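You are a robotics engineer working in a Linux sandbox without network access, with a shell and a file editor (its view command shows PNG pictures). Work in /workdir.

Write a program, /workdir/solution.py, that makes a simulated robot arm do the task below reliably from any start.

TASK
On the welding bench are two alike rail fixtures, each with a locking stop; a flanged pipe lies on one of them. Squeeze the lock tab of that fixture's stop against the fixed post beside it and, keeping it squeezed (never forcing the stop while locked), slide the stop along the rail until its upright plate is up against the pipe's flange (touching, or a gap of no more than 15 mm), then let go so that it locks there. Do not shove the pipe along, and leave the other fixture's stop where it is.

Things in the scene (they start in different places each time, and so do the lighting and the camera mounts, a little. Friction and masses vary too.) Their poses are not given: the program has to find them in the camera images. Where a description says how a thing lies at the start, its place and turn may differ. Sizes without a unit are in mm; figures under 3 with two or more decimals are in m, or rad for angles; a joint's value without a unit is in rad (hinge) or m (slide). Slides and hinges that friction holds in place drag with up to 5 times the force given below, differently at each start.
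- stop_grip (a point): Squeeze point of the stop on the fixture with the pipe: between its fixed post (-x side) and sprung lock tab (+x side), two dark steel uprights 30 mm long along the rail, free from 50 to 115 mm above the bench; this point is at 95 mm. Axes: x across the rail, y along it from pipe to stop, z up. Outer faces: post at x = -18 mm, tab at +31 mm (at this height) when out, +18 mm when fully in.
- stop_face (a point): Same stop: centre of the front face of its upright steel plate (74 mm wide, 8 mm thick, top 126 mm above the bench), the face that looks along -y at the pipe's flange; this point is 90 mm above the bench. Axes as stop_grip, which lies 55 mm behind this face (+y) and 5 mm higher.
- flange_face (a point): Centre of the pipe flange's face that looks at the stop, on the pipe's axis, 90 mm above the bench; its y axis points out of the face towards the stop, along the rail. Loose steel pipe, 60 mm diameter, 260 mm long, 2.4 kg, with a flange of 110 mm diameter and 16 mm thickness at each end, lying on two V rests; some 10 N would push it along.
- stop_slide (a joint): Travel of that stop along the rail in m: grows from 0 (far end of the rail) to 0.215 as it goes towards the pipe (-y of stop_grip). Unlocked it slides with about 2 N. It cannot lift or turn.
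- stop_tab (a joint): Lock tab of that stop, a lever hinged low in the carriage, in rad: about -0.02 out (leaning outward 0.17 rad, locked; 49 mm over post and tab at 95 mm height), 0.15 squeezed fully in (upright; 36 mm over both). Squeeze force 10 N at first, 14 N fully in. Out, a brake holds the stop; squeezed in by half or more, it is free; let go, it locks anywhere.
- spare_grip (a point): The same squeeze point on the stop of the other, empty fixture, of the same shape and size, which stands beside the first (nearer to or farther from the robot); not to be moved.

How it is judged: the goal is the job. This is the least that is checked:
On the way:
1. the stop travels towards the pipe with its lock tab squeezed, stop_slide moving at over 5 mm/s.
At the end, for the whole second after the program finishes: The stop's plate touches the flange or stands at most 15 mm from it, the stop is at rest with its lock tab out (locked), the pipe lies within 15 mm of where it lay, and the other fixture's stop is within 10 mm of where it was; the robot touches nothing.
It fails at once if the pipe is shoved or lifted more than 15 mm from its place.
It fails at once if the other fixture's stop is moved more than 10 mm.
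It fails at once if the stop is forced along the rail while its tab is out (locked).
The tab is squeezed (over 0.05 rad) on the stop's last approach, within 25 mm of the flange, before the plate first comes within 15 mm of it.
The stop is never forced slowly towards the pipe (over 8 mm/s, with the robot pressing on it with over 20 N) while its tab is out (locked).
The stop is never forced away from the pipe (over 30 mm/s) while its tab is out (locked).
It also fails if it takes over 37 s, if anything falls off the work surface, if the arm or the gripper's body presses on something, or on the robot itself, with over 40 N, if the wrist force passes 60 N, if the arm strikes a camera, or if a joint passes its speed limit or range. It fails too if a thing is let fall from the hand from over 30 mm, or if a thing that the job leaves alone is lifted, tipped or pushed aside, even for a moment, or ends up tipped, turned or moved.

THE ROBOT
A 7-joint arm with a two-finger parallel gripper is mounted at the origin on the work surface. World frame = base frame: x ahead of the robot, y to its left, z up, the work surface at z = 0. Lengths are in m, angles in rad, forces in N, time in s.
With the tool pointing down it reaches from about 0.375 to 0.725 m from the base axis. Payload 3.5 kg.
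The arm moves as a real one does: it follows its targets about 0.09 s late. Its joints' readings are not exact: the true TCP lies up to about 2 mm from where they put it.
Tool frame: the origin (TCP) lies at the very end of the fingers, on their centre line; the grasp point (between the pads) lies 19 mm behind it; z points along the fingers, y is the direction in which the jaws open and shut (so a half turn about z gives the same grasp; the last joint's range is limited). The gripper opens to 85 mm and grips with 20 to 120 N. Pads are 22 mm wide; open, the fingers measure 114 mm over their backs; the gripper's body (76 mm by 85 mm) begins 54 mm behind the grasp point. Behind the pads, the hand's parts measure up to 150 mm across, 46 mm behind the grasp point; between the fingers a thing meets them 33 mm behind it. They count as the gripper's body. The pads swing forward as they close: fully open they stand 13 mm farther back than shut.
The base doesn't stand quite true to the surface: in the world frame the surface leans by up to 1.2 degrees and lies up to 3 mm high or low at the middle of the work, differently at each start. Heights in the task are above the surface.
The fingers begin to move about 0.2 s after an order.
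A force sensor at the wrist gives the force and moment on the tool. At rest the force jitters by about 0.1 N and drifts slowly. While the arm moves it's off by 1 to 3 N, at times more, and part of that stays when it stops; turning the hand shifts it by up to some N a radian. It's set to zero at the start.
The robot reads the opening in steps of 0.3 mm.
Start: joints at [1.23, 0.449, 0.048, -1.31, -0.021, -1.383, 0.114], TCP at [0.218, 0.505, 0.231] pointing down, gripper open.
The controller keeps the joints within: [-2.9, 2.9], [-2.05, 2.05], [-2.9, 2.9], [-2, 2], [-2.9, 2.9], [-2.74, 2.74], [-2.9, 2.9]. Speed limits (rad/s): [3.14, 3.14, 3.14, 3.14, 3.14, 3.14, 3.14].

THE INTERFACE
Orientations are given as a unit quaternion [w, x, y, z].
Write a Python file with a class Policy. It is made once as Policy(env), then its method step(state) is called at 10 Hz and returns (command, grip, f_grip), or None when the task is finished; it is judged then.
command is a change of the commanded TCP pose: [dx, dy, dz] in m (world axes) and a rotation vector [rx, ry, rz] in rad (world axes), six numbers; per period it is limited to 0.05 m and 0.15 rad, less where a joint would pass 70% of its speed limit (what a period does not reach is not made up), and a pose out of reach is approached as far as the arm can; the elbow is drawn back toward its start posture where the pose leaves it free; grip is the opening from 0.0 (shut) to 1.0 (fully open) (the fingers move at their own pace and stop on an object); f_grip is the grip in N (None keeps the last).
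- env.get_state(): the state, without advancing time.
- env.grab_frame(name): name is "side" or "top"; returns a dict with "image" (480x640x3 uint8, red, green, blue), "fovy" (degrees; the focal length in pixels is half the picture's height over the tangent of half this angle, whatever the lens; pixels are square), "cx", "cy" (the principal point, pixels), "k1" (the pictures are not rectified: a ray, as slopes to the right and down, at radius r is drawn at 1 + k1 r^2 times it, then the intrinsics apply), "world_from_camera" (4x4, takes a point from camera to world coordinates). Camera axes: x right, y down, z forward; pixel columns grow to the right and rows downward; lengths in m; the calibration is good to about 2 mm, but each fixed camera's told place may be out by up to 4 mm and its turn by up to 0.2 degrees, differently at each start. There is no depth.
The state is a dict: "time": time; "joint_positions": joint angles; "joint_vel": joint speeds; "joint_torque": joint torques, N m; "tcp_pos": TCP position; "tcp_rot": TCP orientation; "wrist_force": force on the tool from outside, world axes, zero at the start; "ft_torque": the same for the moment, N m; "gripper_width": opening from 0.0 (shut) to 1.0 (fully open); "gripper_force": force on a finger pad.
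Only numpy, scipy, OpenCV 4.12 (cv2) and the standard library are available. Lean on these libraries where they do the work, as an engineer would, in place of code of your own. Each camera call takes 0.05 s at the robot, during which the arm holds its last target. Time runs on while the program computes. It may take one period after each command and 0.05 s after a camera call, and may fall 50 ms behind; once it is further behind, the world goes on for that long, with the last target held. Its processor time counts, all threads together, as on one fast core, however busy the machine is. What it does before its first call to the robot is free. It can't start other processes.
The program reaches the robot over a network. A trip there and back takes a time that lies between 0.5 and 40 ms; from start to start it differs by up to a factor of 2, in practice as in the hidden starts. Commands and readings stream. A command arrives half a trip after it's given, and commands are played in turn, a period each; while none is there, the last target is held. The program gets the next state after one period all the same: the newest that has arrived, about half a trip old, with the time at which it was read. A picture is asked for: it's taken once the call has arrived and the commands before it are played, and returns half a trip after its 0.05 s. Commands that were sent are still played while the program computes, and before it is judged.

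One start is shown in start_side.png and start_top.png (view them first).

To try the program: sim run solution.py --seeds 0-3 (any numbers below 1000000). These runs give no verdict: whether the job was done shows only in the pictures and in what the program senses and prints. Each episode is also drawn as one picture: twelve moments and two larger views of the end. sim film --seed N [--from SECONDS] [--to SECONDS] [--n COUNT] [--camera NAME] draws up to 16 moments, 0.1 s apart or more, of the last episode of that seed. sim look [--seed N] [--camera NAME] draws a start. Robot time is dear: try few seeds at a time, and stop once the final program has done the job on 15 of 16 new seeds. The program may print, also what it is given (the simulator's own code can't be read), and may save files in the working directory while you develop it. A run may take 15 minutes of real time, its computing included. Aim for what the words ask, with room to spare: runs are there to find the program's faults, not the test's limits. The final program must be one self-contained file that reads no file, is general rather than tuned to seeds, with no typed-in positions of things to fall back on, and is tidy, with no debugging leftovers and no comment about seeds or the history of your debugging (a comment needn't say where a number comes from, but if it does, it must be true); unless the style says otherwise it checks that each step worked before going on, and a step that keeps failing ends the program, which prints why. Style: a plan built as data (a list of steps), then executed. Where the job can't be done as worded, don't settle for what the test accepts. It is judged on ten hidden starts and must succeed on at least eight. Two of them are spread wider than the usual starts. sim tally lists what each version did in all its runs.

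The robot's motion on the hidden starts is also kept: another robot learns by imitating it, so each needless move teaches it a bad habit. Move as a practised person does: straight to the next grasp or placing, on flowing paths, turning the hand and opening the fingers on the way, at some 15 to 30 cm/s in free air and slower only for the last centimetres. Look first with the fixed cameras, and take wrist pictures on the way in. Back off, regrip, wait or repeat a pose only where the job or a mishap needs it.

View /workdir/start_side.png

View /workdir/start_top.png

```bash
cd /workdir; ls -la; sim --help; sim run --help; sim look --help; sim film --help; nproc; python3 -V
```

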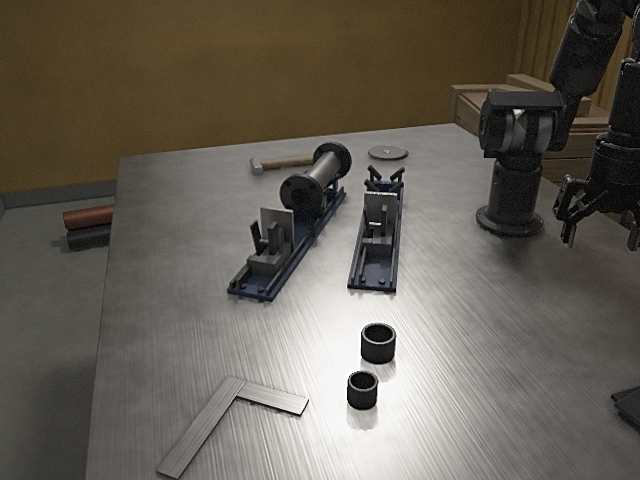

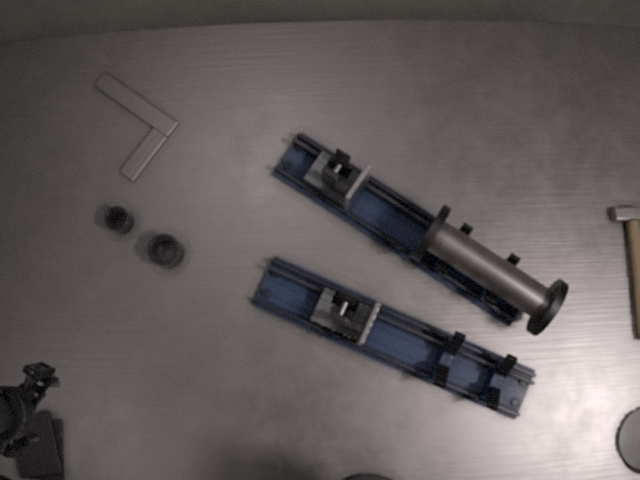

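```text
total 792
drwxr-xr-x  3 agent agent   4096 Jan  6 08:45 .
drwxr-xr-x 23 root  root    4096 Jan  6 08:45 ..
drwxr-xr-x  2 agent agent   4096 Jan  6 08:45 pics
-rw-r--r--  1 agent agent 430527 Jan  1  1970 start_side.png
-rw-r--r--  1 agent agent 363706 Jan  1  1970 start_top.png
usage: sim [-h] {run,look,film,tally} ...

positional arguments:
  {run,look,film,tally}

options:
  -h, --help            show this help message and exit
usage: sim run [-h] [--seeds SEEDS] [--film] program

positional arguments:
  program

options:
  -h, --help     show this help message and exit
  --seeds SEEDS
  --film
usage: sim look [-h] [--seed SEED] [--camera CAMERA]

options:
  -h, --help       show this help message and exit
  --seed SEED
  --camera CAMERA
usage: sim film [-h] [--seed SEED] [--from START] [--to STOP] [--n N]
                [--camera CAMERA]

options:
  -h, --help       show this help message and exit
  --seed SEED
  --from START
  --to STOP
  --n N
  --camera CAMERA
4
Python 3.13.15
```

```bash
cd /workdir; mkdir -p data; cat > cap.py <<'E'
import numpy as np, pickle, time, os
class Policy:
    def __init__(s, env):
        s.env=env
    def step(s, st):
        fr={n:[s.env.grab_frame(n) for _ in range(2)] for n in ("top","side")}
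        name="data/c_%d.pkl"%time.time_ns()
        pickle.dump((st,fr),open(name,"wb"))
        print(name)
        np.set_printoptions(precision=4,suppress=True)
        for n in fr: print(n,{k:v for k,v in fr[n][0].items() if k!="image"})
        print(st)
        return None
E
sim run cap.py --seeds 0-1; ls data pics; sim look --seed 2; sim look --seed 2 --camera foo
```

```text
seed 0: ran (1.62 s)
  peaks (forces smoothed over 0.04 s; joint_speed as a share of its limit): {'wrist_N': 0.03, 'joint_speed': 0.0}
  printed:
    data/c_1799225415822216962.pkl
    top {'fovy': 39.68784640124312, 'cx': 316.4629135285196, 'cy': 237.65789734332196, 'k1': -0.23343101751091727, 'world_from_camera': array([[-0.0059, -0.9803,  0.1974,  0.3048],
           [-0.9999,  0.0076,  0.0079,  0.0621],
           [-0.0092, -0.1973, -0.9803,  1.2047],
           [ 0.    ,  0.    ,  0.    ,  1.    ]])}
    side {'fovy': 47.72183350884261, 'cx': 316.6822014439152, 'cy': 232.9654779805556, 'k1': -0.08107667272279152, 'world_from_camera': array([[-0.9646,  0.111 , -0.2393,  0.8073],
           [ 0.263 ,  0.4752, -0.8397,  1.0327],
           [ 0.0205, -0.8729, -0.4875,  0.6433],
           [ 0.    ,  0.    ,  0.    ,  1.    ]])}
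    {'time': 0.0, 'joint_positions': array([ 1.2324,  0.4513,  0.0505, -1.3124, -0.0176, -1.3833,  0.1145]), 'joint_vel': array([-0.0016, -0.0006, -0.0014, -0.0002,  0.0002,  0.0015,  0.0004]), 'joint_torque': array([ -0.1054, -32.9828,  -2.3168,  13.9655,  -1.257 ,  -0.8355,
             0.0132]), 'tcp_pos': array([0.2141, 0.5055, 0.2288]), 'tcp_rot': array([-0.0003,  0.8346,  0.5508, -0.0034]), 'wrist_force': array([0., 0., 0.]), 'ft_torque': array([-0.0023, -0.0015, -0.0034]), 'gripper_force': 0.0, 'gripper_width': 1.0013348946135832}
seed 1: ran (1.63 s)
  peaks (forces smoothed over 0.04 s; joint_speed as a share of its limit): {'wrist_N': 0.29, 'joint_speed': 0.0}
  printed:
    data/c_1799225415684243914.pkl
    top {'fovy': 39.68784640124312, 'cx': 316.4629135285196, 'cy': 237.65789734332196, 'k1': -0.23343101751091727, 'world_from_camera': array([[-0.0413, -0.9811,  0.1893,  0.3096],
           [-0.9991,  0.0418, -0.0017,  0.0867],
           [-0.0062, -0.1892, -0.9819,  1.2284],
           [ 0.    ,  0.    ,  0.    ,  1.    ]])}
    side {'fovy': 47.72183350884261, 'cx': 316.6822014439152, 'cy': 232.9654779805556, 'k1': -0.08107667272279152, 'world_from_camera': array([[-0.9581,  0.1418, -0.2489,  0.8172],
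           [ 0.2864,  0.4605, -0.8402,  1.0551],
           [-0.0046, -0.8763, -0.4818,  0.6383],
           [ 0.    ,  0.    ,  0.    ,  1.    ]])}
    {'time': 0.0, 'joint_positions': array([ 1.2325,  0.4513,  0.0504, -1.3124, -0.0176, -1.3826,  0.1146]), 'joint_vel': array([-0.002 , -0.0004,  0.0006,  0.0005,  0.0004,  0.0007,  0.0005]), 'joint_torque': array([ -0.9366, -32.4198,  -2.3488,  14.0102,  -1.238 ,   0.0028,
             0.0128]), 'tcp_pos': array([0.2142, 0.5057, 0.2288]), 'tcp_rot': array([-0.0004,  0.8346,  0.5508, -0.0031]), 'wrist_force': array([0., 0., 0.]), 'ft_torque': array([ 0.0034, -0.0077,  0.0023]), 'gripper_force': 0.0, 'gripper_width': 1.0013348946135832}
2 run
data:
c_1799225415684243914.pkl
c_1799225415822216962.pkl

pics:
picture: /workdir/pics/look_1.png
refused: cameras: side, top
```

```bash
cd /workdir; cat > cap.py <<'E'
import numpy as np, pickle, time, os
class Policy:
    def __init__(s, env):
        s.env=env
    def step(s, st):
        fr={n:[s.env.grab_frame(n) for _ in range(2)] for n in ("top","side")}
        name="data/c_%d.pkl"%time.time_ns()
        pickle.dump((st,fr),open(name,"wb"))
        print(name)
        return None
E
mv data/c_1799225415822216962.pkl data/s0.pkl; mv data/c_1799225415684243914.pkl data/s1.pkl
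sim run cap.py --seeds 2-11 > cap.log; python3 - <<'E'
import re,os
t=open('cap.log').read()
for s,f in re.findall(r'seed (\d+):.*?(data/c_\d+.pkl)',t,re.S): os.rename(f,f'data/s{s}.pkl')
import pickle,cv2,numpy as np
for n in('top','side'):
    ims=[pickle.load(open(f'data/s{i}.pkl','rb'))[1][n][0]['image'][:,:,::-1] for i in range(12)]
    cv2.imwrite(f'm_{n}.png',np.vstack([np.hstack(ims[i*3:i*3+3]) for i in range(4)]))
E
ls pics; tail -5 cap.log
```

View /workdir/m_top.png

View /workdir/m_side.png

```text
look_1.png
seed 11: ran (1.62 s)
  peaks (forces smoothed over 0.04 s; joint_speed as a share of its limit): {'wrist_N': 0.03, 'joint_speed': 0.0}
  printed:
    data/c_1799225445299847336.pkl
10 run
```

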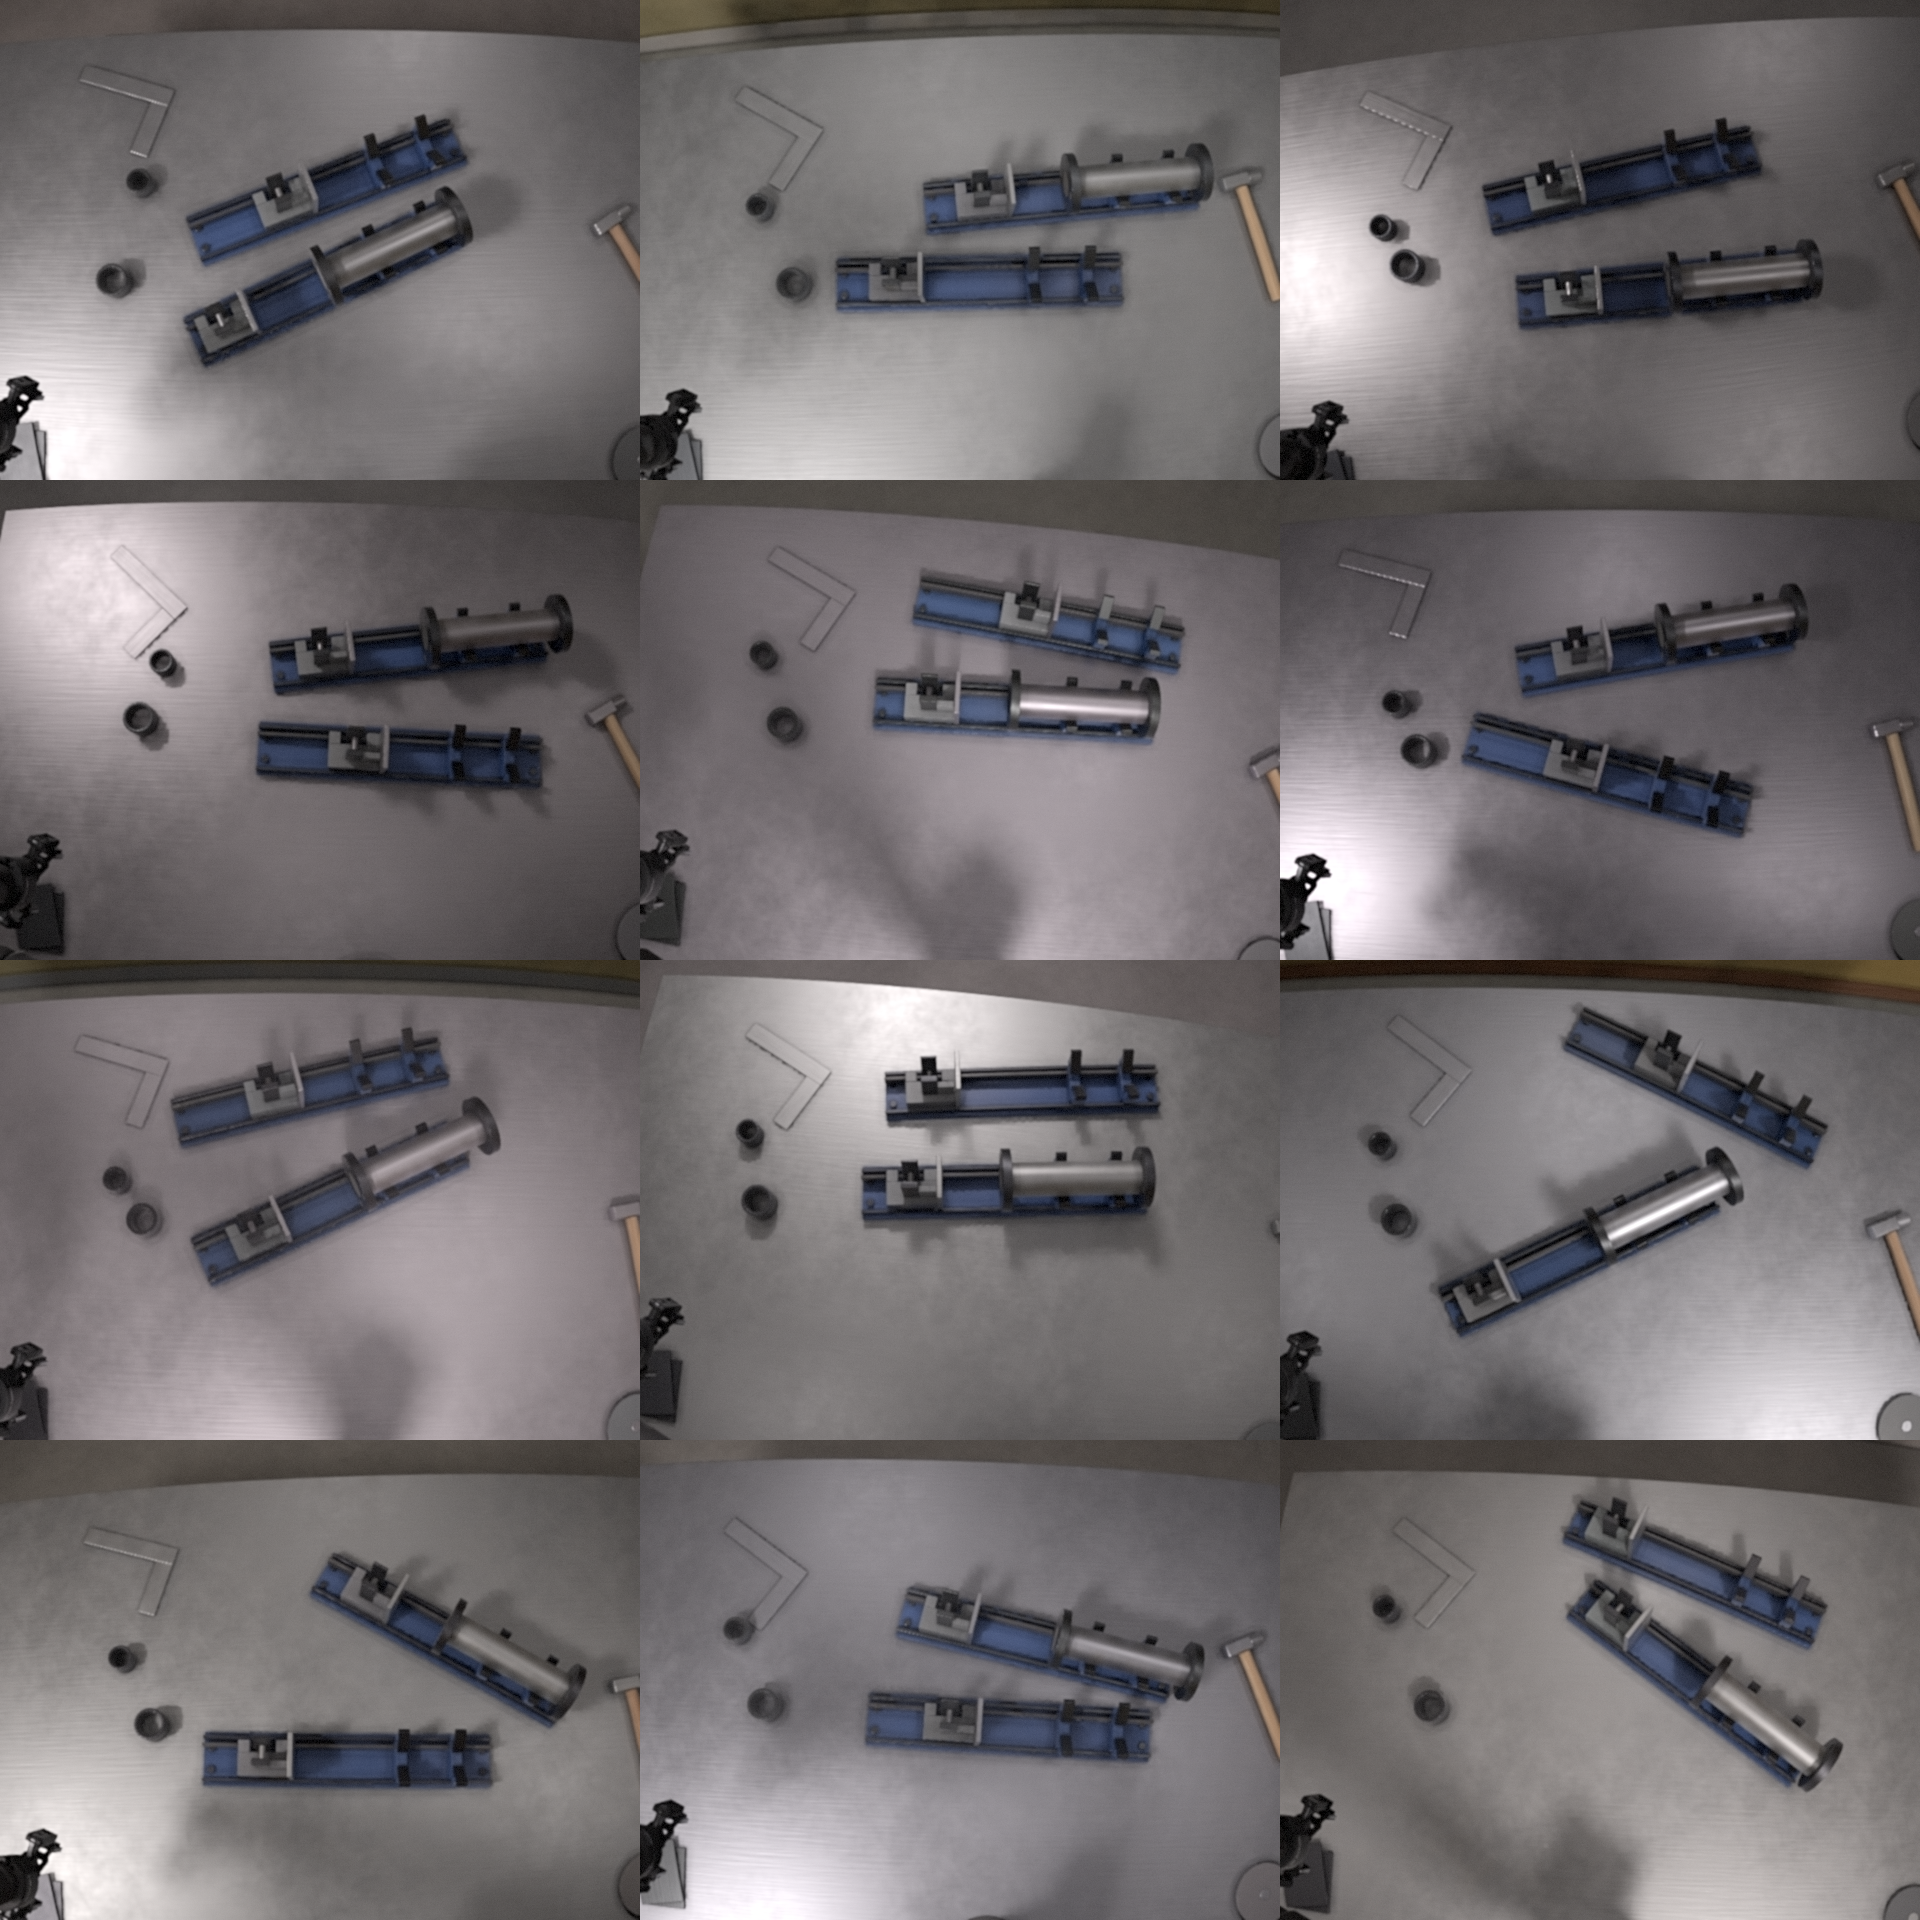

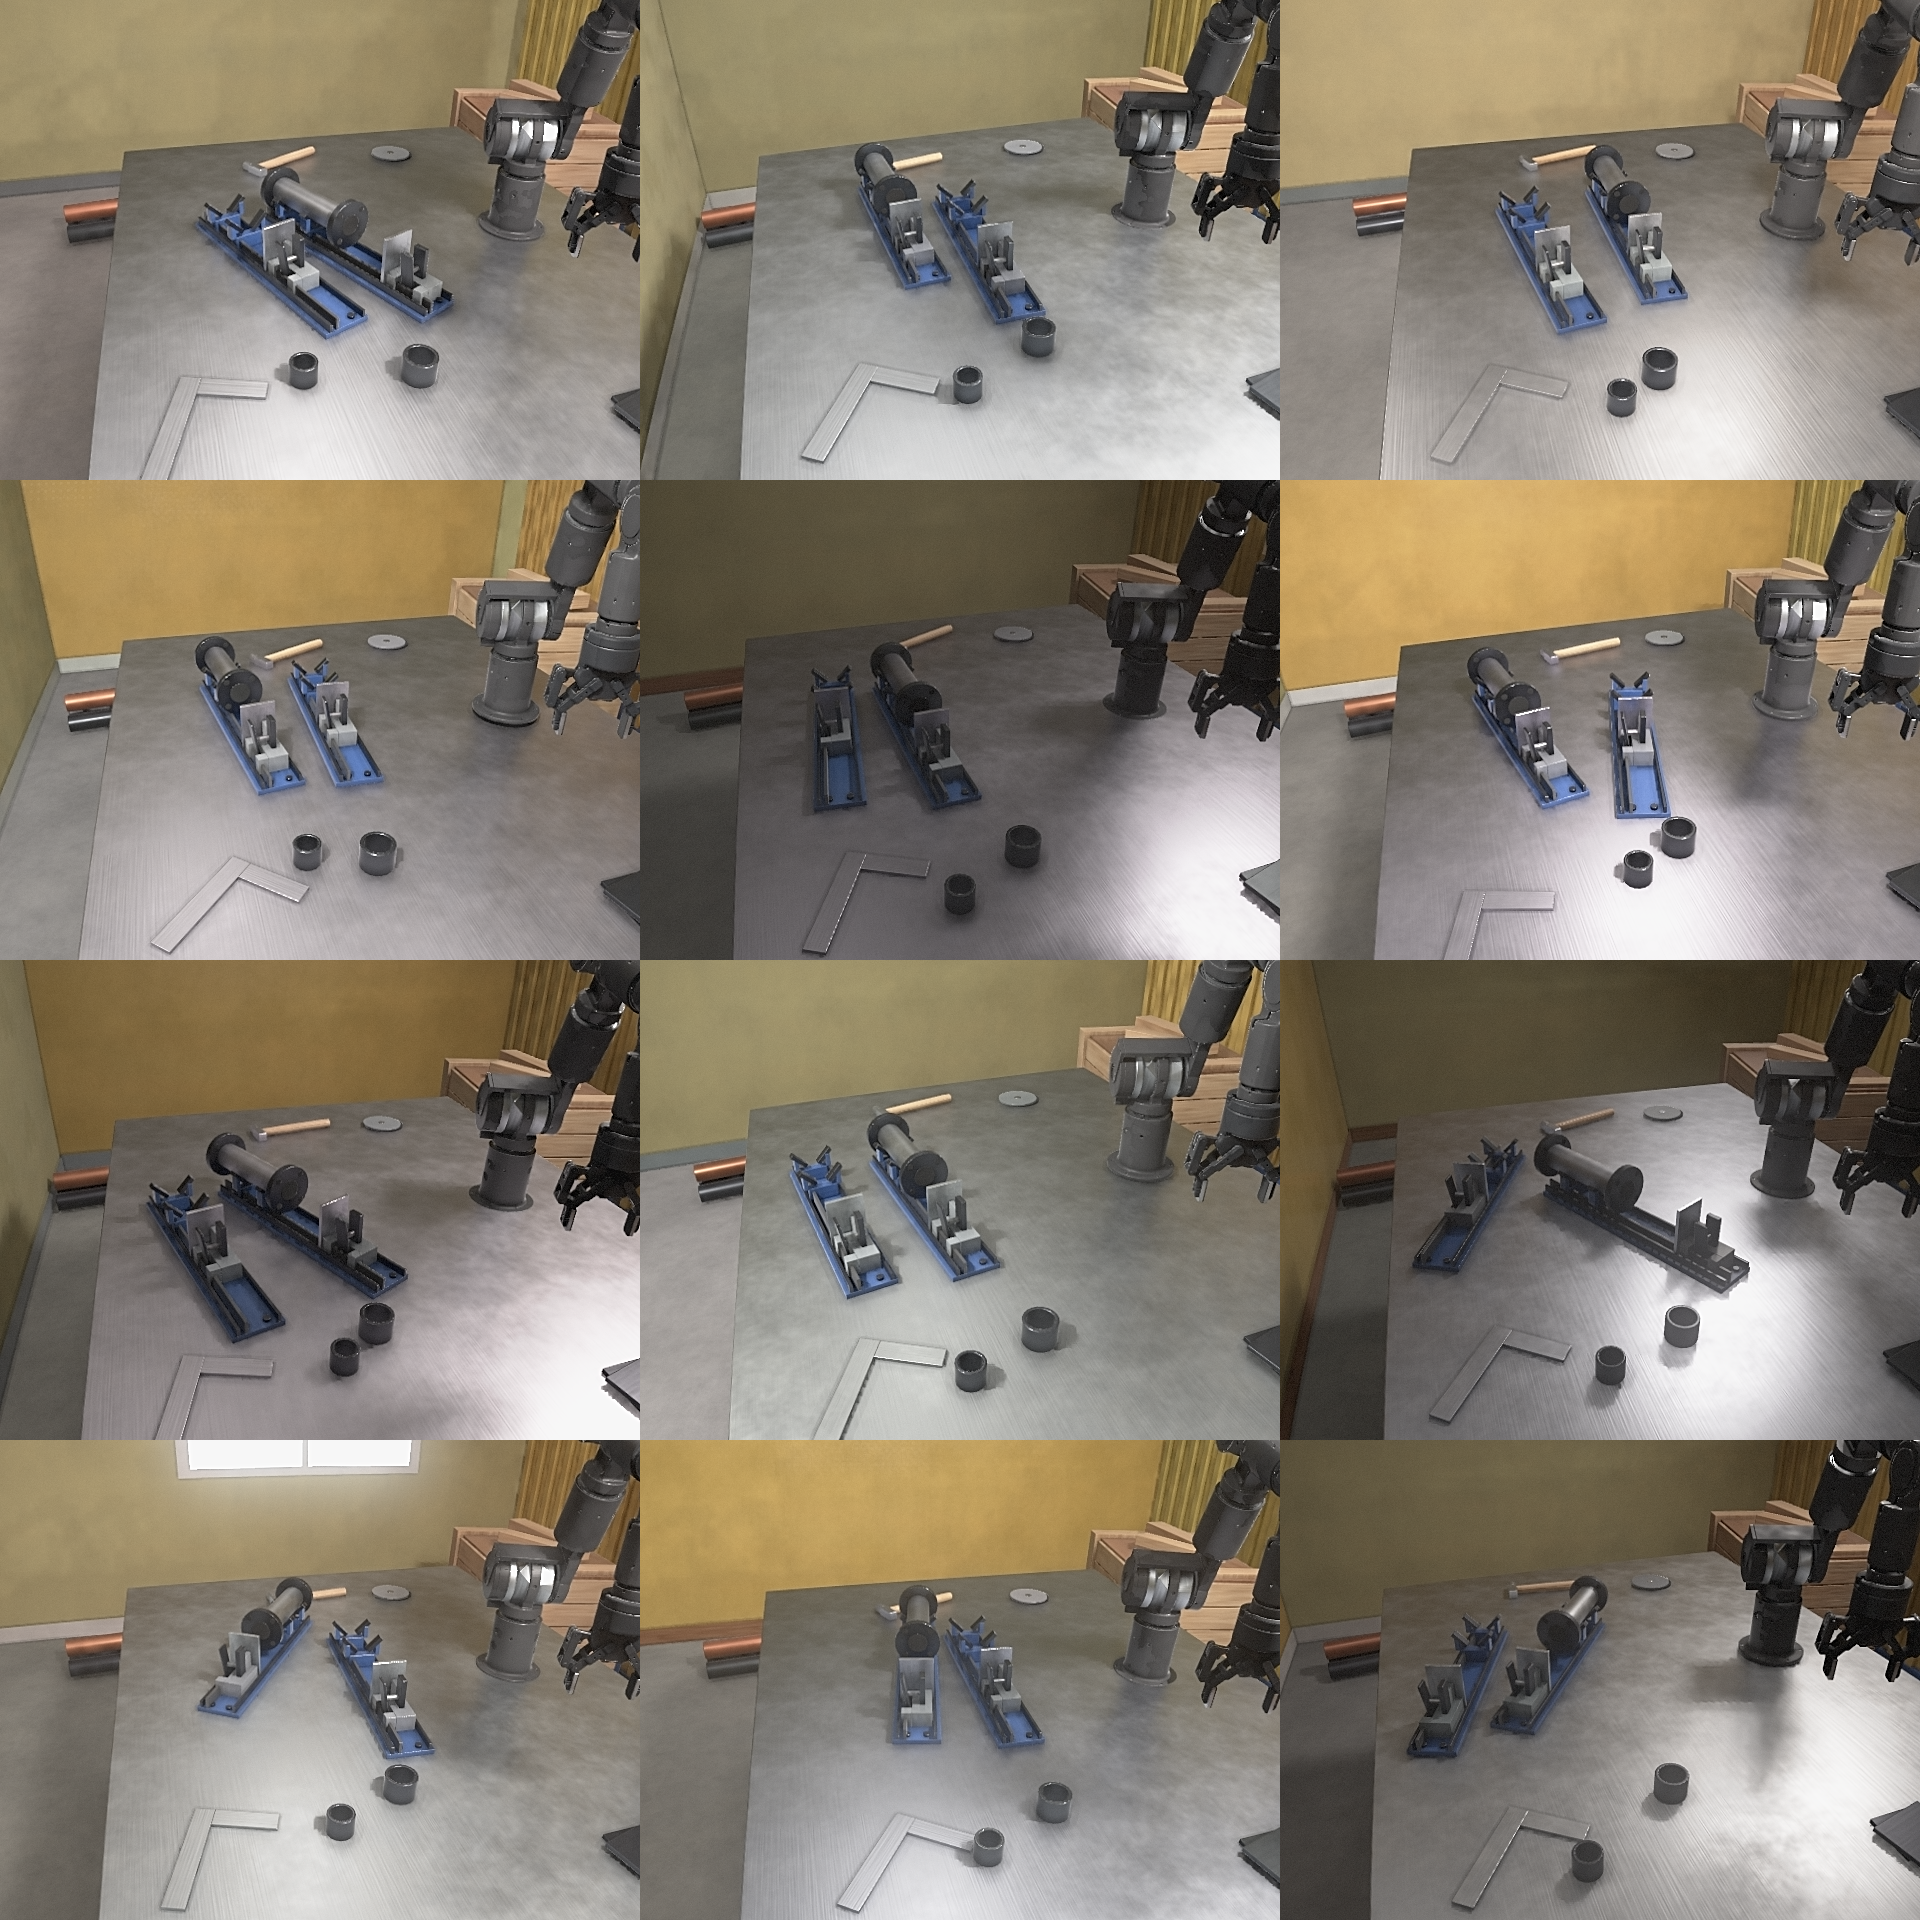

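```bash
cd /workdir; python3 - <<'E'
import pickle,cv2,numpy as np
def L(i,n):
    f=pickle.load(open(f'data/s{i}.pkl','rb'))[1][n]
    return np.mean([x['image'][:,:,::-1] for x in f],0).astype(np.uint8)
def z(im,x0,y0,x1,y1,k): return cv2.resize((255*(im[y0:y1,x0:x1]/255.)**.7).astype(np.uint8),None,fx=k,fy=k,interpolation=cv2.INTER_CUBIC)
cv2.imwrite('a.png',np.vstack([z(L(7,'top'),210,70,530,280,5),z(L(9,'top'),190,270,510,360,5)]))
cv2.imwrite('b.png',np.hstack([z(L(0,'side'),180,150,470,350,6)]))
cv2.imwrite('c.png',np.hstack([z(L(10,'side'),230,130,420,320,5),z(L(5,'side'),180,150,400,340,5)]))
E
```

View /workdir/a.png

View /workdir/b.png

View /workdir/c.png

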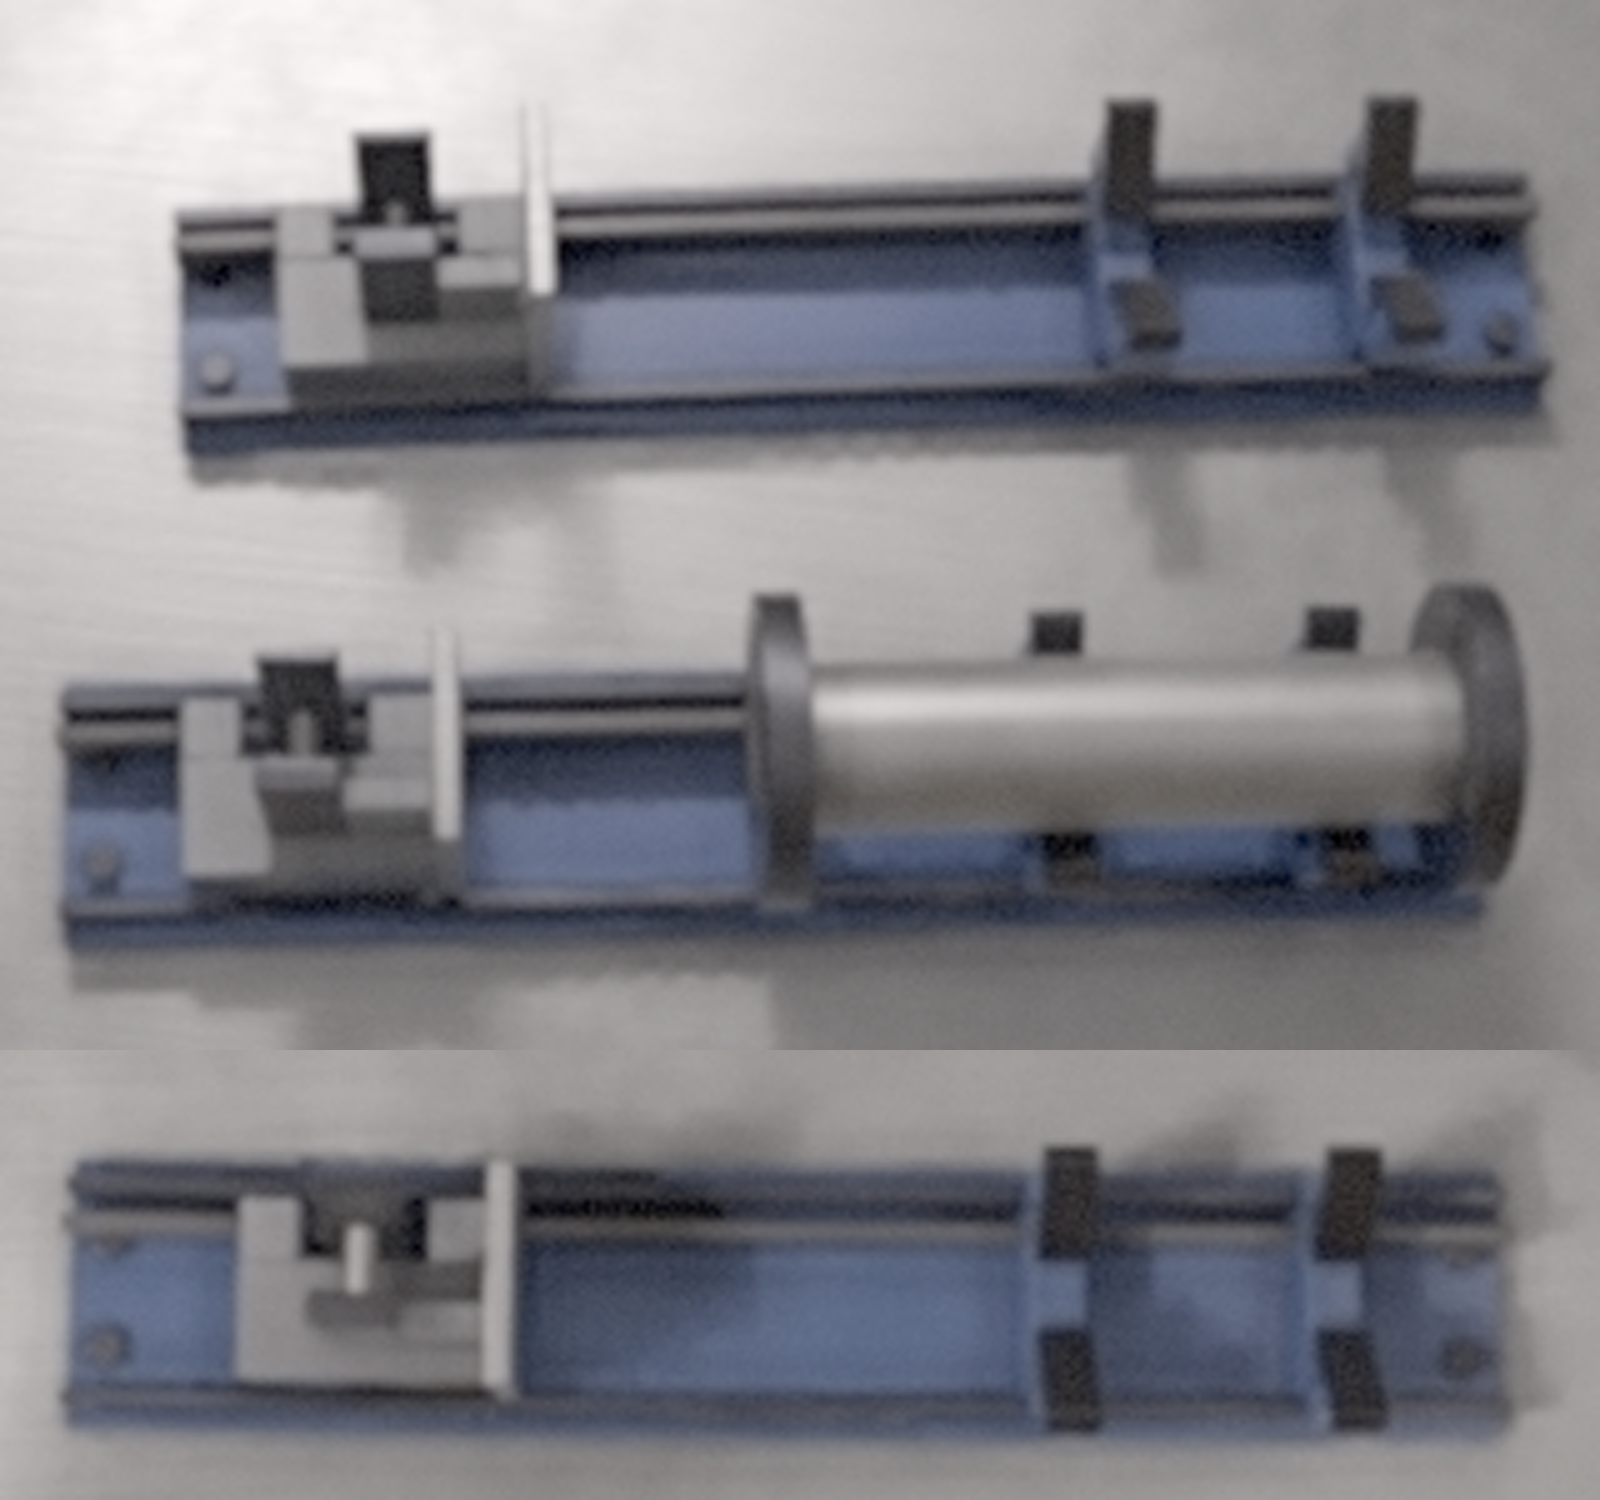

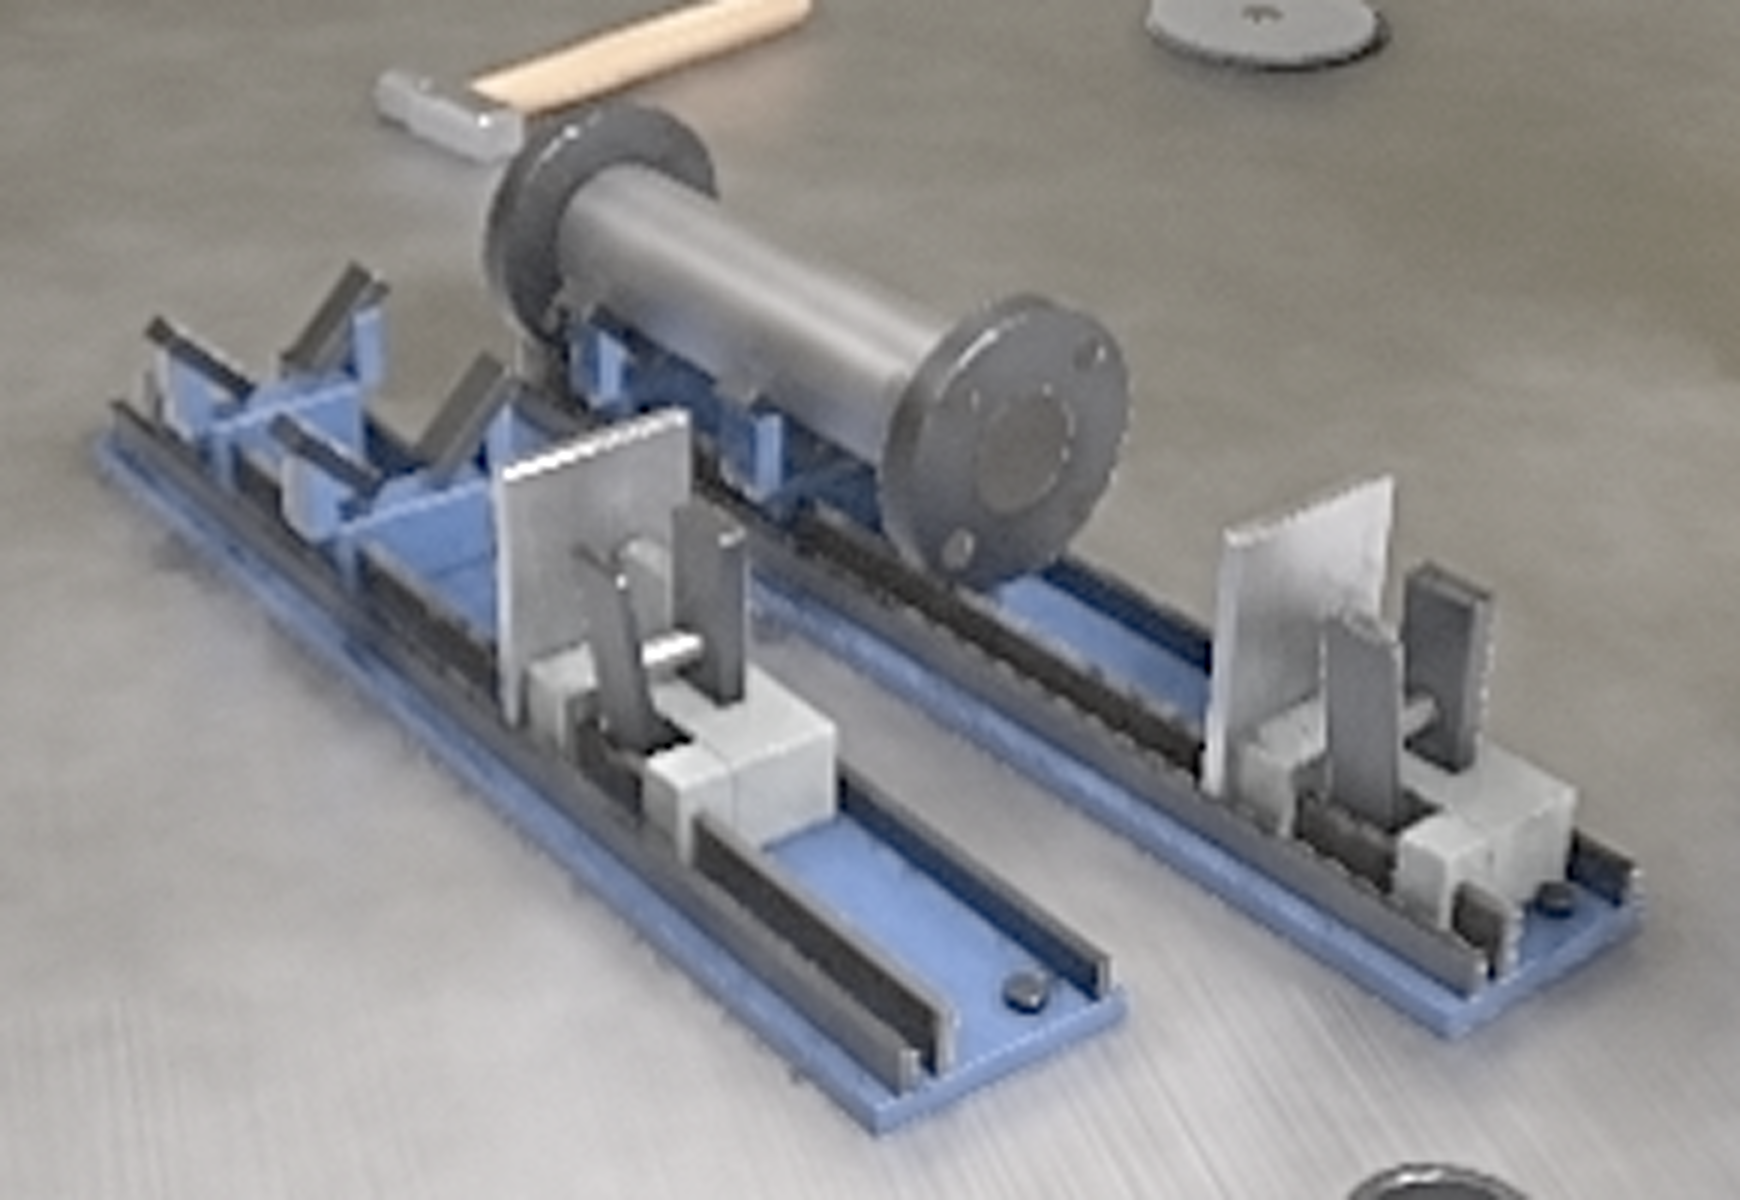

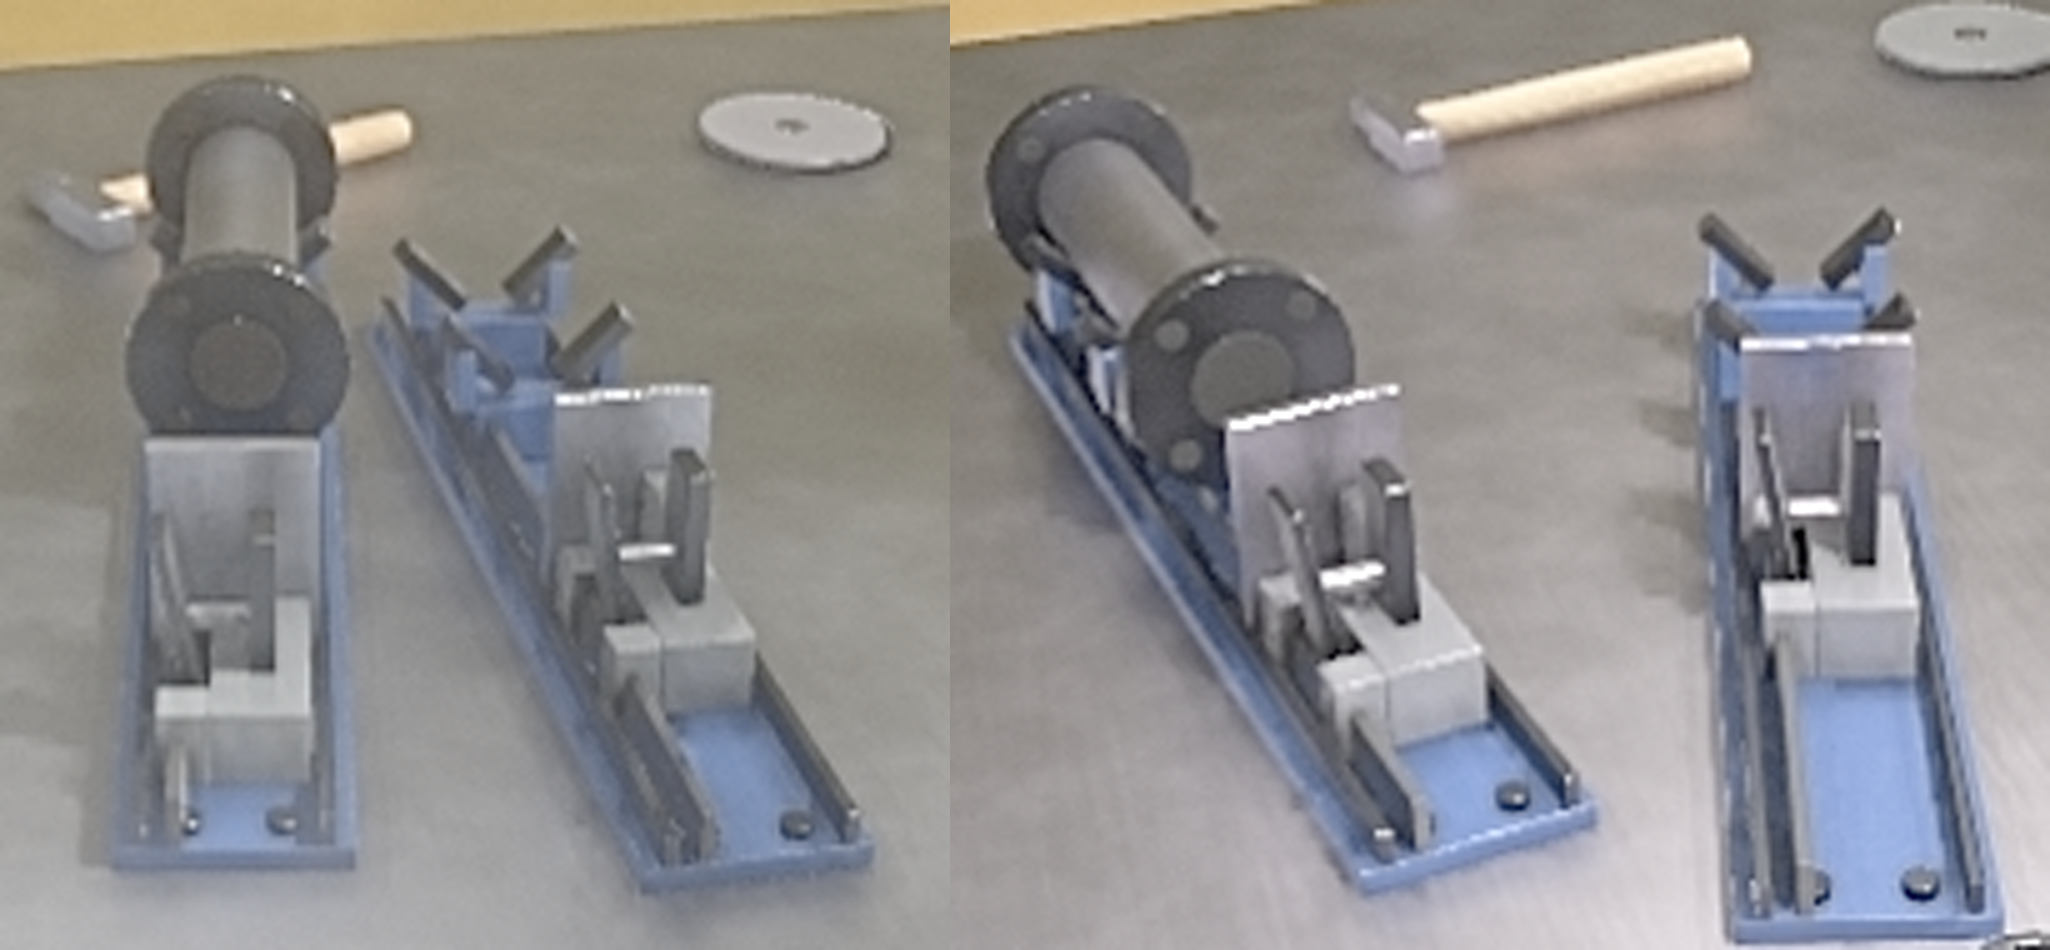

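```bash
cd /workdir; cat > geo.py <<'E'
import pickle,cv2,numpy as np
np.set_printoptions(precision=1,suppress=True,linewidth=200)
def load(i): return pickle.load(open(f'data/s{i}.pkl','rb'))[1]
def ray(f,u,v):
    F=240/np.tan(np.radians(f['fovy'])/2); d=np.array([(u-f['cx'])/F,(v-f['cy'])/F]); x=d.copy()
    for _ in range(20): x=d/(1+f['k1']*x@x)
    T=f['world_from_camera']; return T[:3,3],T[:3,:3]@np.r_[x,1]
def onz(f,u,v,z):
    o,d=ray(f,u,v); return o+d*(z-o[2])/d[2]
def proj(f,P):
    F=240/np.tan(np.radians(f['fovy'])/2);T=f['world_from_camera'];c=(P-T[:3,3])@T[:3,:3];x=c[...,:2]/c[...,2:]
    return x*(1+f['k1']*(x*x).sum(-1,keepdims=True))*F+[f['cx'],f['cy']]
if __name__=='__main__':
    f=load(9)['top'][0]
    g=lambda u,v,z:onz(f,190+(u+.5)/5-.5,270+(v-1050+.5)/5-.5,z)*1000
    o=(g(68,1165,.01)+g(68,1430,.01))/2; e=(g(1505,1170,.01)+g(1505,1440,.01))/2
    y=(o-e)/np.linalg.norm(o-e);x=np.cross(y,[0,0,1]);print(o,e,np.linalg.norm(o-e))
    for n,a in dict(c1=(68,1165,.01),c2=(68,1430,.01),rail1=(800,1190,.025),rail2=(800,1230,.035),rail3=(800,1398,.025),car1=(238,1197,.05),car2=(238,1382,.05),notch=(302,1255,.05),notch2=(428,1255,.05),pl1=(490,1162,.126),pl2=(513,1395,.126),post=(308,1292,.115),post2=(395,1325,.115),v1=(1043,1150,.09),v2=(1097,1150,.09),v3=(1097,1257,.055),v4=(1097,1330,.055),v5=(1103,1428,.09),w1=(1328,1150,.09),w2=(1382,1150,.09),b1=(107,1345,.015),b2=(1462,1357,.015)).items():
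        p=g(*a)-o;print(n,np.array([p@x,p@y]))
    f=load(0)['side'][0]
    g=lambda u,v:(180+(u+.5)/6-.5,150+(v+.5)/6-.5)
    a=onz(f,*g(878,1135),0);b=onz(f,*g(1127,1018),0);c=onz(f,*g(97,462),0);print(a*1e3,b*1e3,c*1e3,np.linalg.norm(a-b)*1e3,np.linalg.norm(a-c)*1e3)
    o=(a+b)/2;y=(a-c)/np.linalg.norm(a-c);x=np.cross(y,[0,0,1])
    def ony(u,v,Y):
        p,d=ray(f,*g(u,v));t=(Y-(p-o)@y)/(d@y);q=p+t*d-o;return np.array([q@x,q@y,q[2]])*1e3
    def onx(u,v,X):
        p,d=ray(f,*g(u,v));t=(X-(p-o)@x)/(d@x);q=p+t*d-o;return np.array([q@x,q@y,q[2]])*1e3
    for uv in[(878,1105),(1127,992),(903,1055),(918,1050),(903,1090),(940,1018),(956,1012),(1096,960),(1110,955)]:print(uv,ony(*uv,0))
    print('car',onx(835,728,-.03),onx(835,815,-.03),onx(680,790,.03),onx(643,760,.03),onx(503,478,.037),onx(690,418,-.037),onx(507,722,.037),onx(745,537,-.018),onx(745,697,-.018))
    for uv in[(270,432),(283,418),(360,497),(372,483),(412,455),(487,355),(503,368),(430,470),(335,535),(283,470),(305,540)]:print(uv,ony(*uv,-.345))
E
python3 geo.py
```

```text
[409.6 294.2  10. ] [ 380.8 -238.9   10. ] 533.8536856827504
c1 [49.   1.5]
c2 [-49.   -1.5]
rail1 [  41. -269.]
rail2 [  25.5 -268.5]
rail3 [ -34.5 -269. ]
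car1 [ 34.  -67.1]
car2 [-32.  -68.7]
notch [ 13.5 -90.5]
notch2 [  14.1 -135.5]
pl1 [  39.1 -160.2]
pl2 [ -38.5 -168.9]
post [ -4.3 -99.2]
post2 [ -15.  -128.6]
v1 [  48.5 -349.9]
v2 [  48.6 -368.7]
v3 [  14.4 -373.2]
v4 [ -11.6 -372.9]
v5 [ -47.4 -369.7]
w1 [  48.7 -450.2]
w2 [  48.7 -469.5]
b1 [-17.7 -15.9]
b2 [ -19.7 -515.4]
[578.4 307.    0. ] [486.  271.7   0. ] [ 774.2 -174.3    0. ] 98.93024015797856 519.635516684794
(878, 1105) [50.8 -0.  13. ]
(1127, 992) [-49.5   0.    9.7]
(903, 1055) [41.8 -0.  27.7]
(918, 1050) [36.   0.  26.9]
(903, 1090) [41.2  0.  14.1]
(940, 1018) [28.   0.  35.3]
(956, 1012) [21.8 -0.  34.6]
(1096, 960) [-34.8   0.   28.9]
(1110, 955) [-40.7   0.   28.2]
car [ -30.  -127.4   48.9] [ -30.  -126.1   14.5] [  30.  -131.8   45.4] [  30.  -152.9   45.6] [  37.  -223.4  122. ] [ -37.  -220.7  123.2] [  37.  -225.8   24.4] [ -18.  -162.6  109.7] [ -18.  -161.7   47.7]
(270, 432) [  59.2 -345.    93.3]
(283, 418) [  53.7 -345.    97.3]
(360, 497) [  24.2 -345.    55.3]
(372, 483) [  18.8 -345.    59.5]
(412, 455) [   1.4 -345.    65.9]
(487, 355) [ -32.6 -345.    97.6]
(503, 368) [ -39.4 -345.    90.2]
(430, 470) [  -6.1 -345.    57.2]
(335, 535) [  35.5 -345.    42.9]
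(283, 470) [  55.1 -345.    76.5]
(305, 540) [  48.1 -345.    45. ]
```

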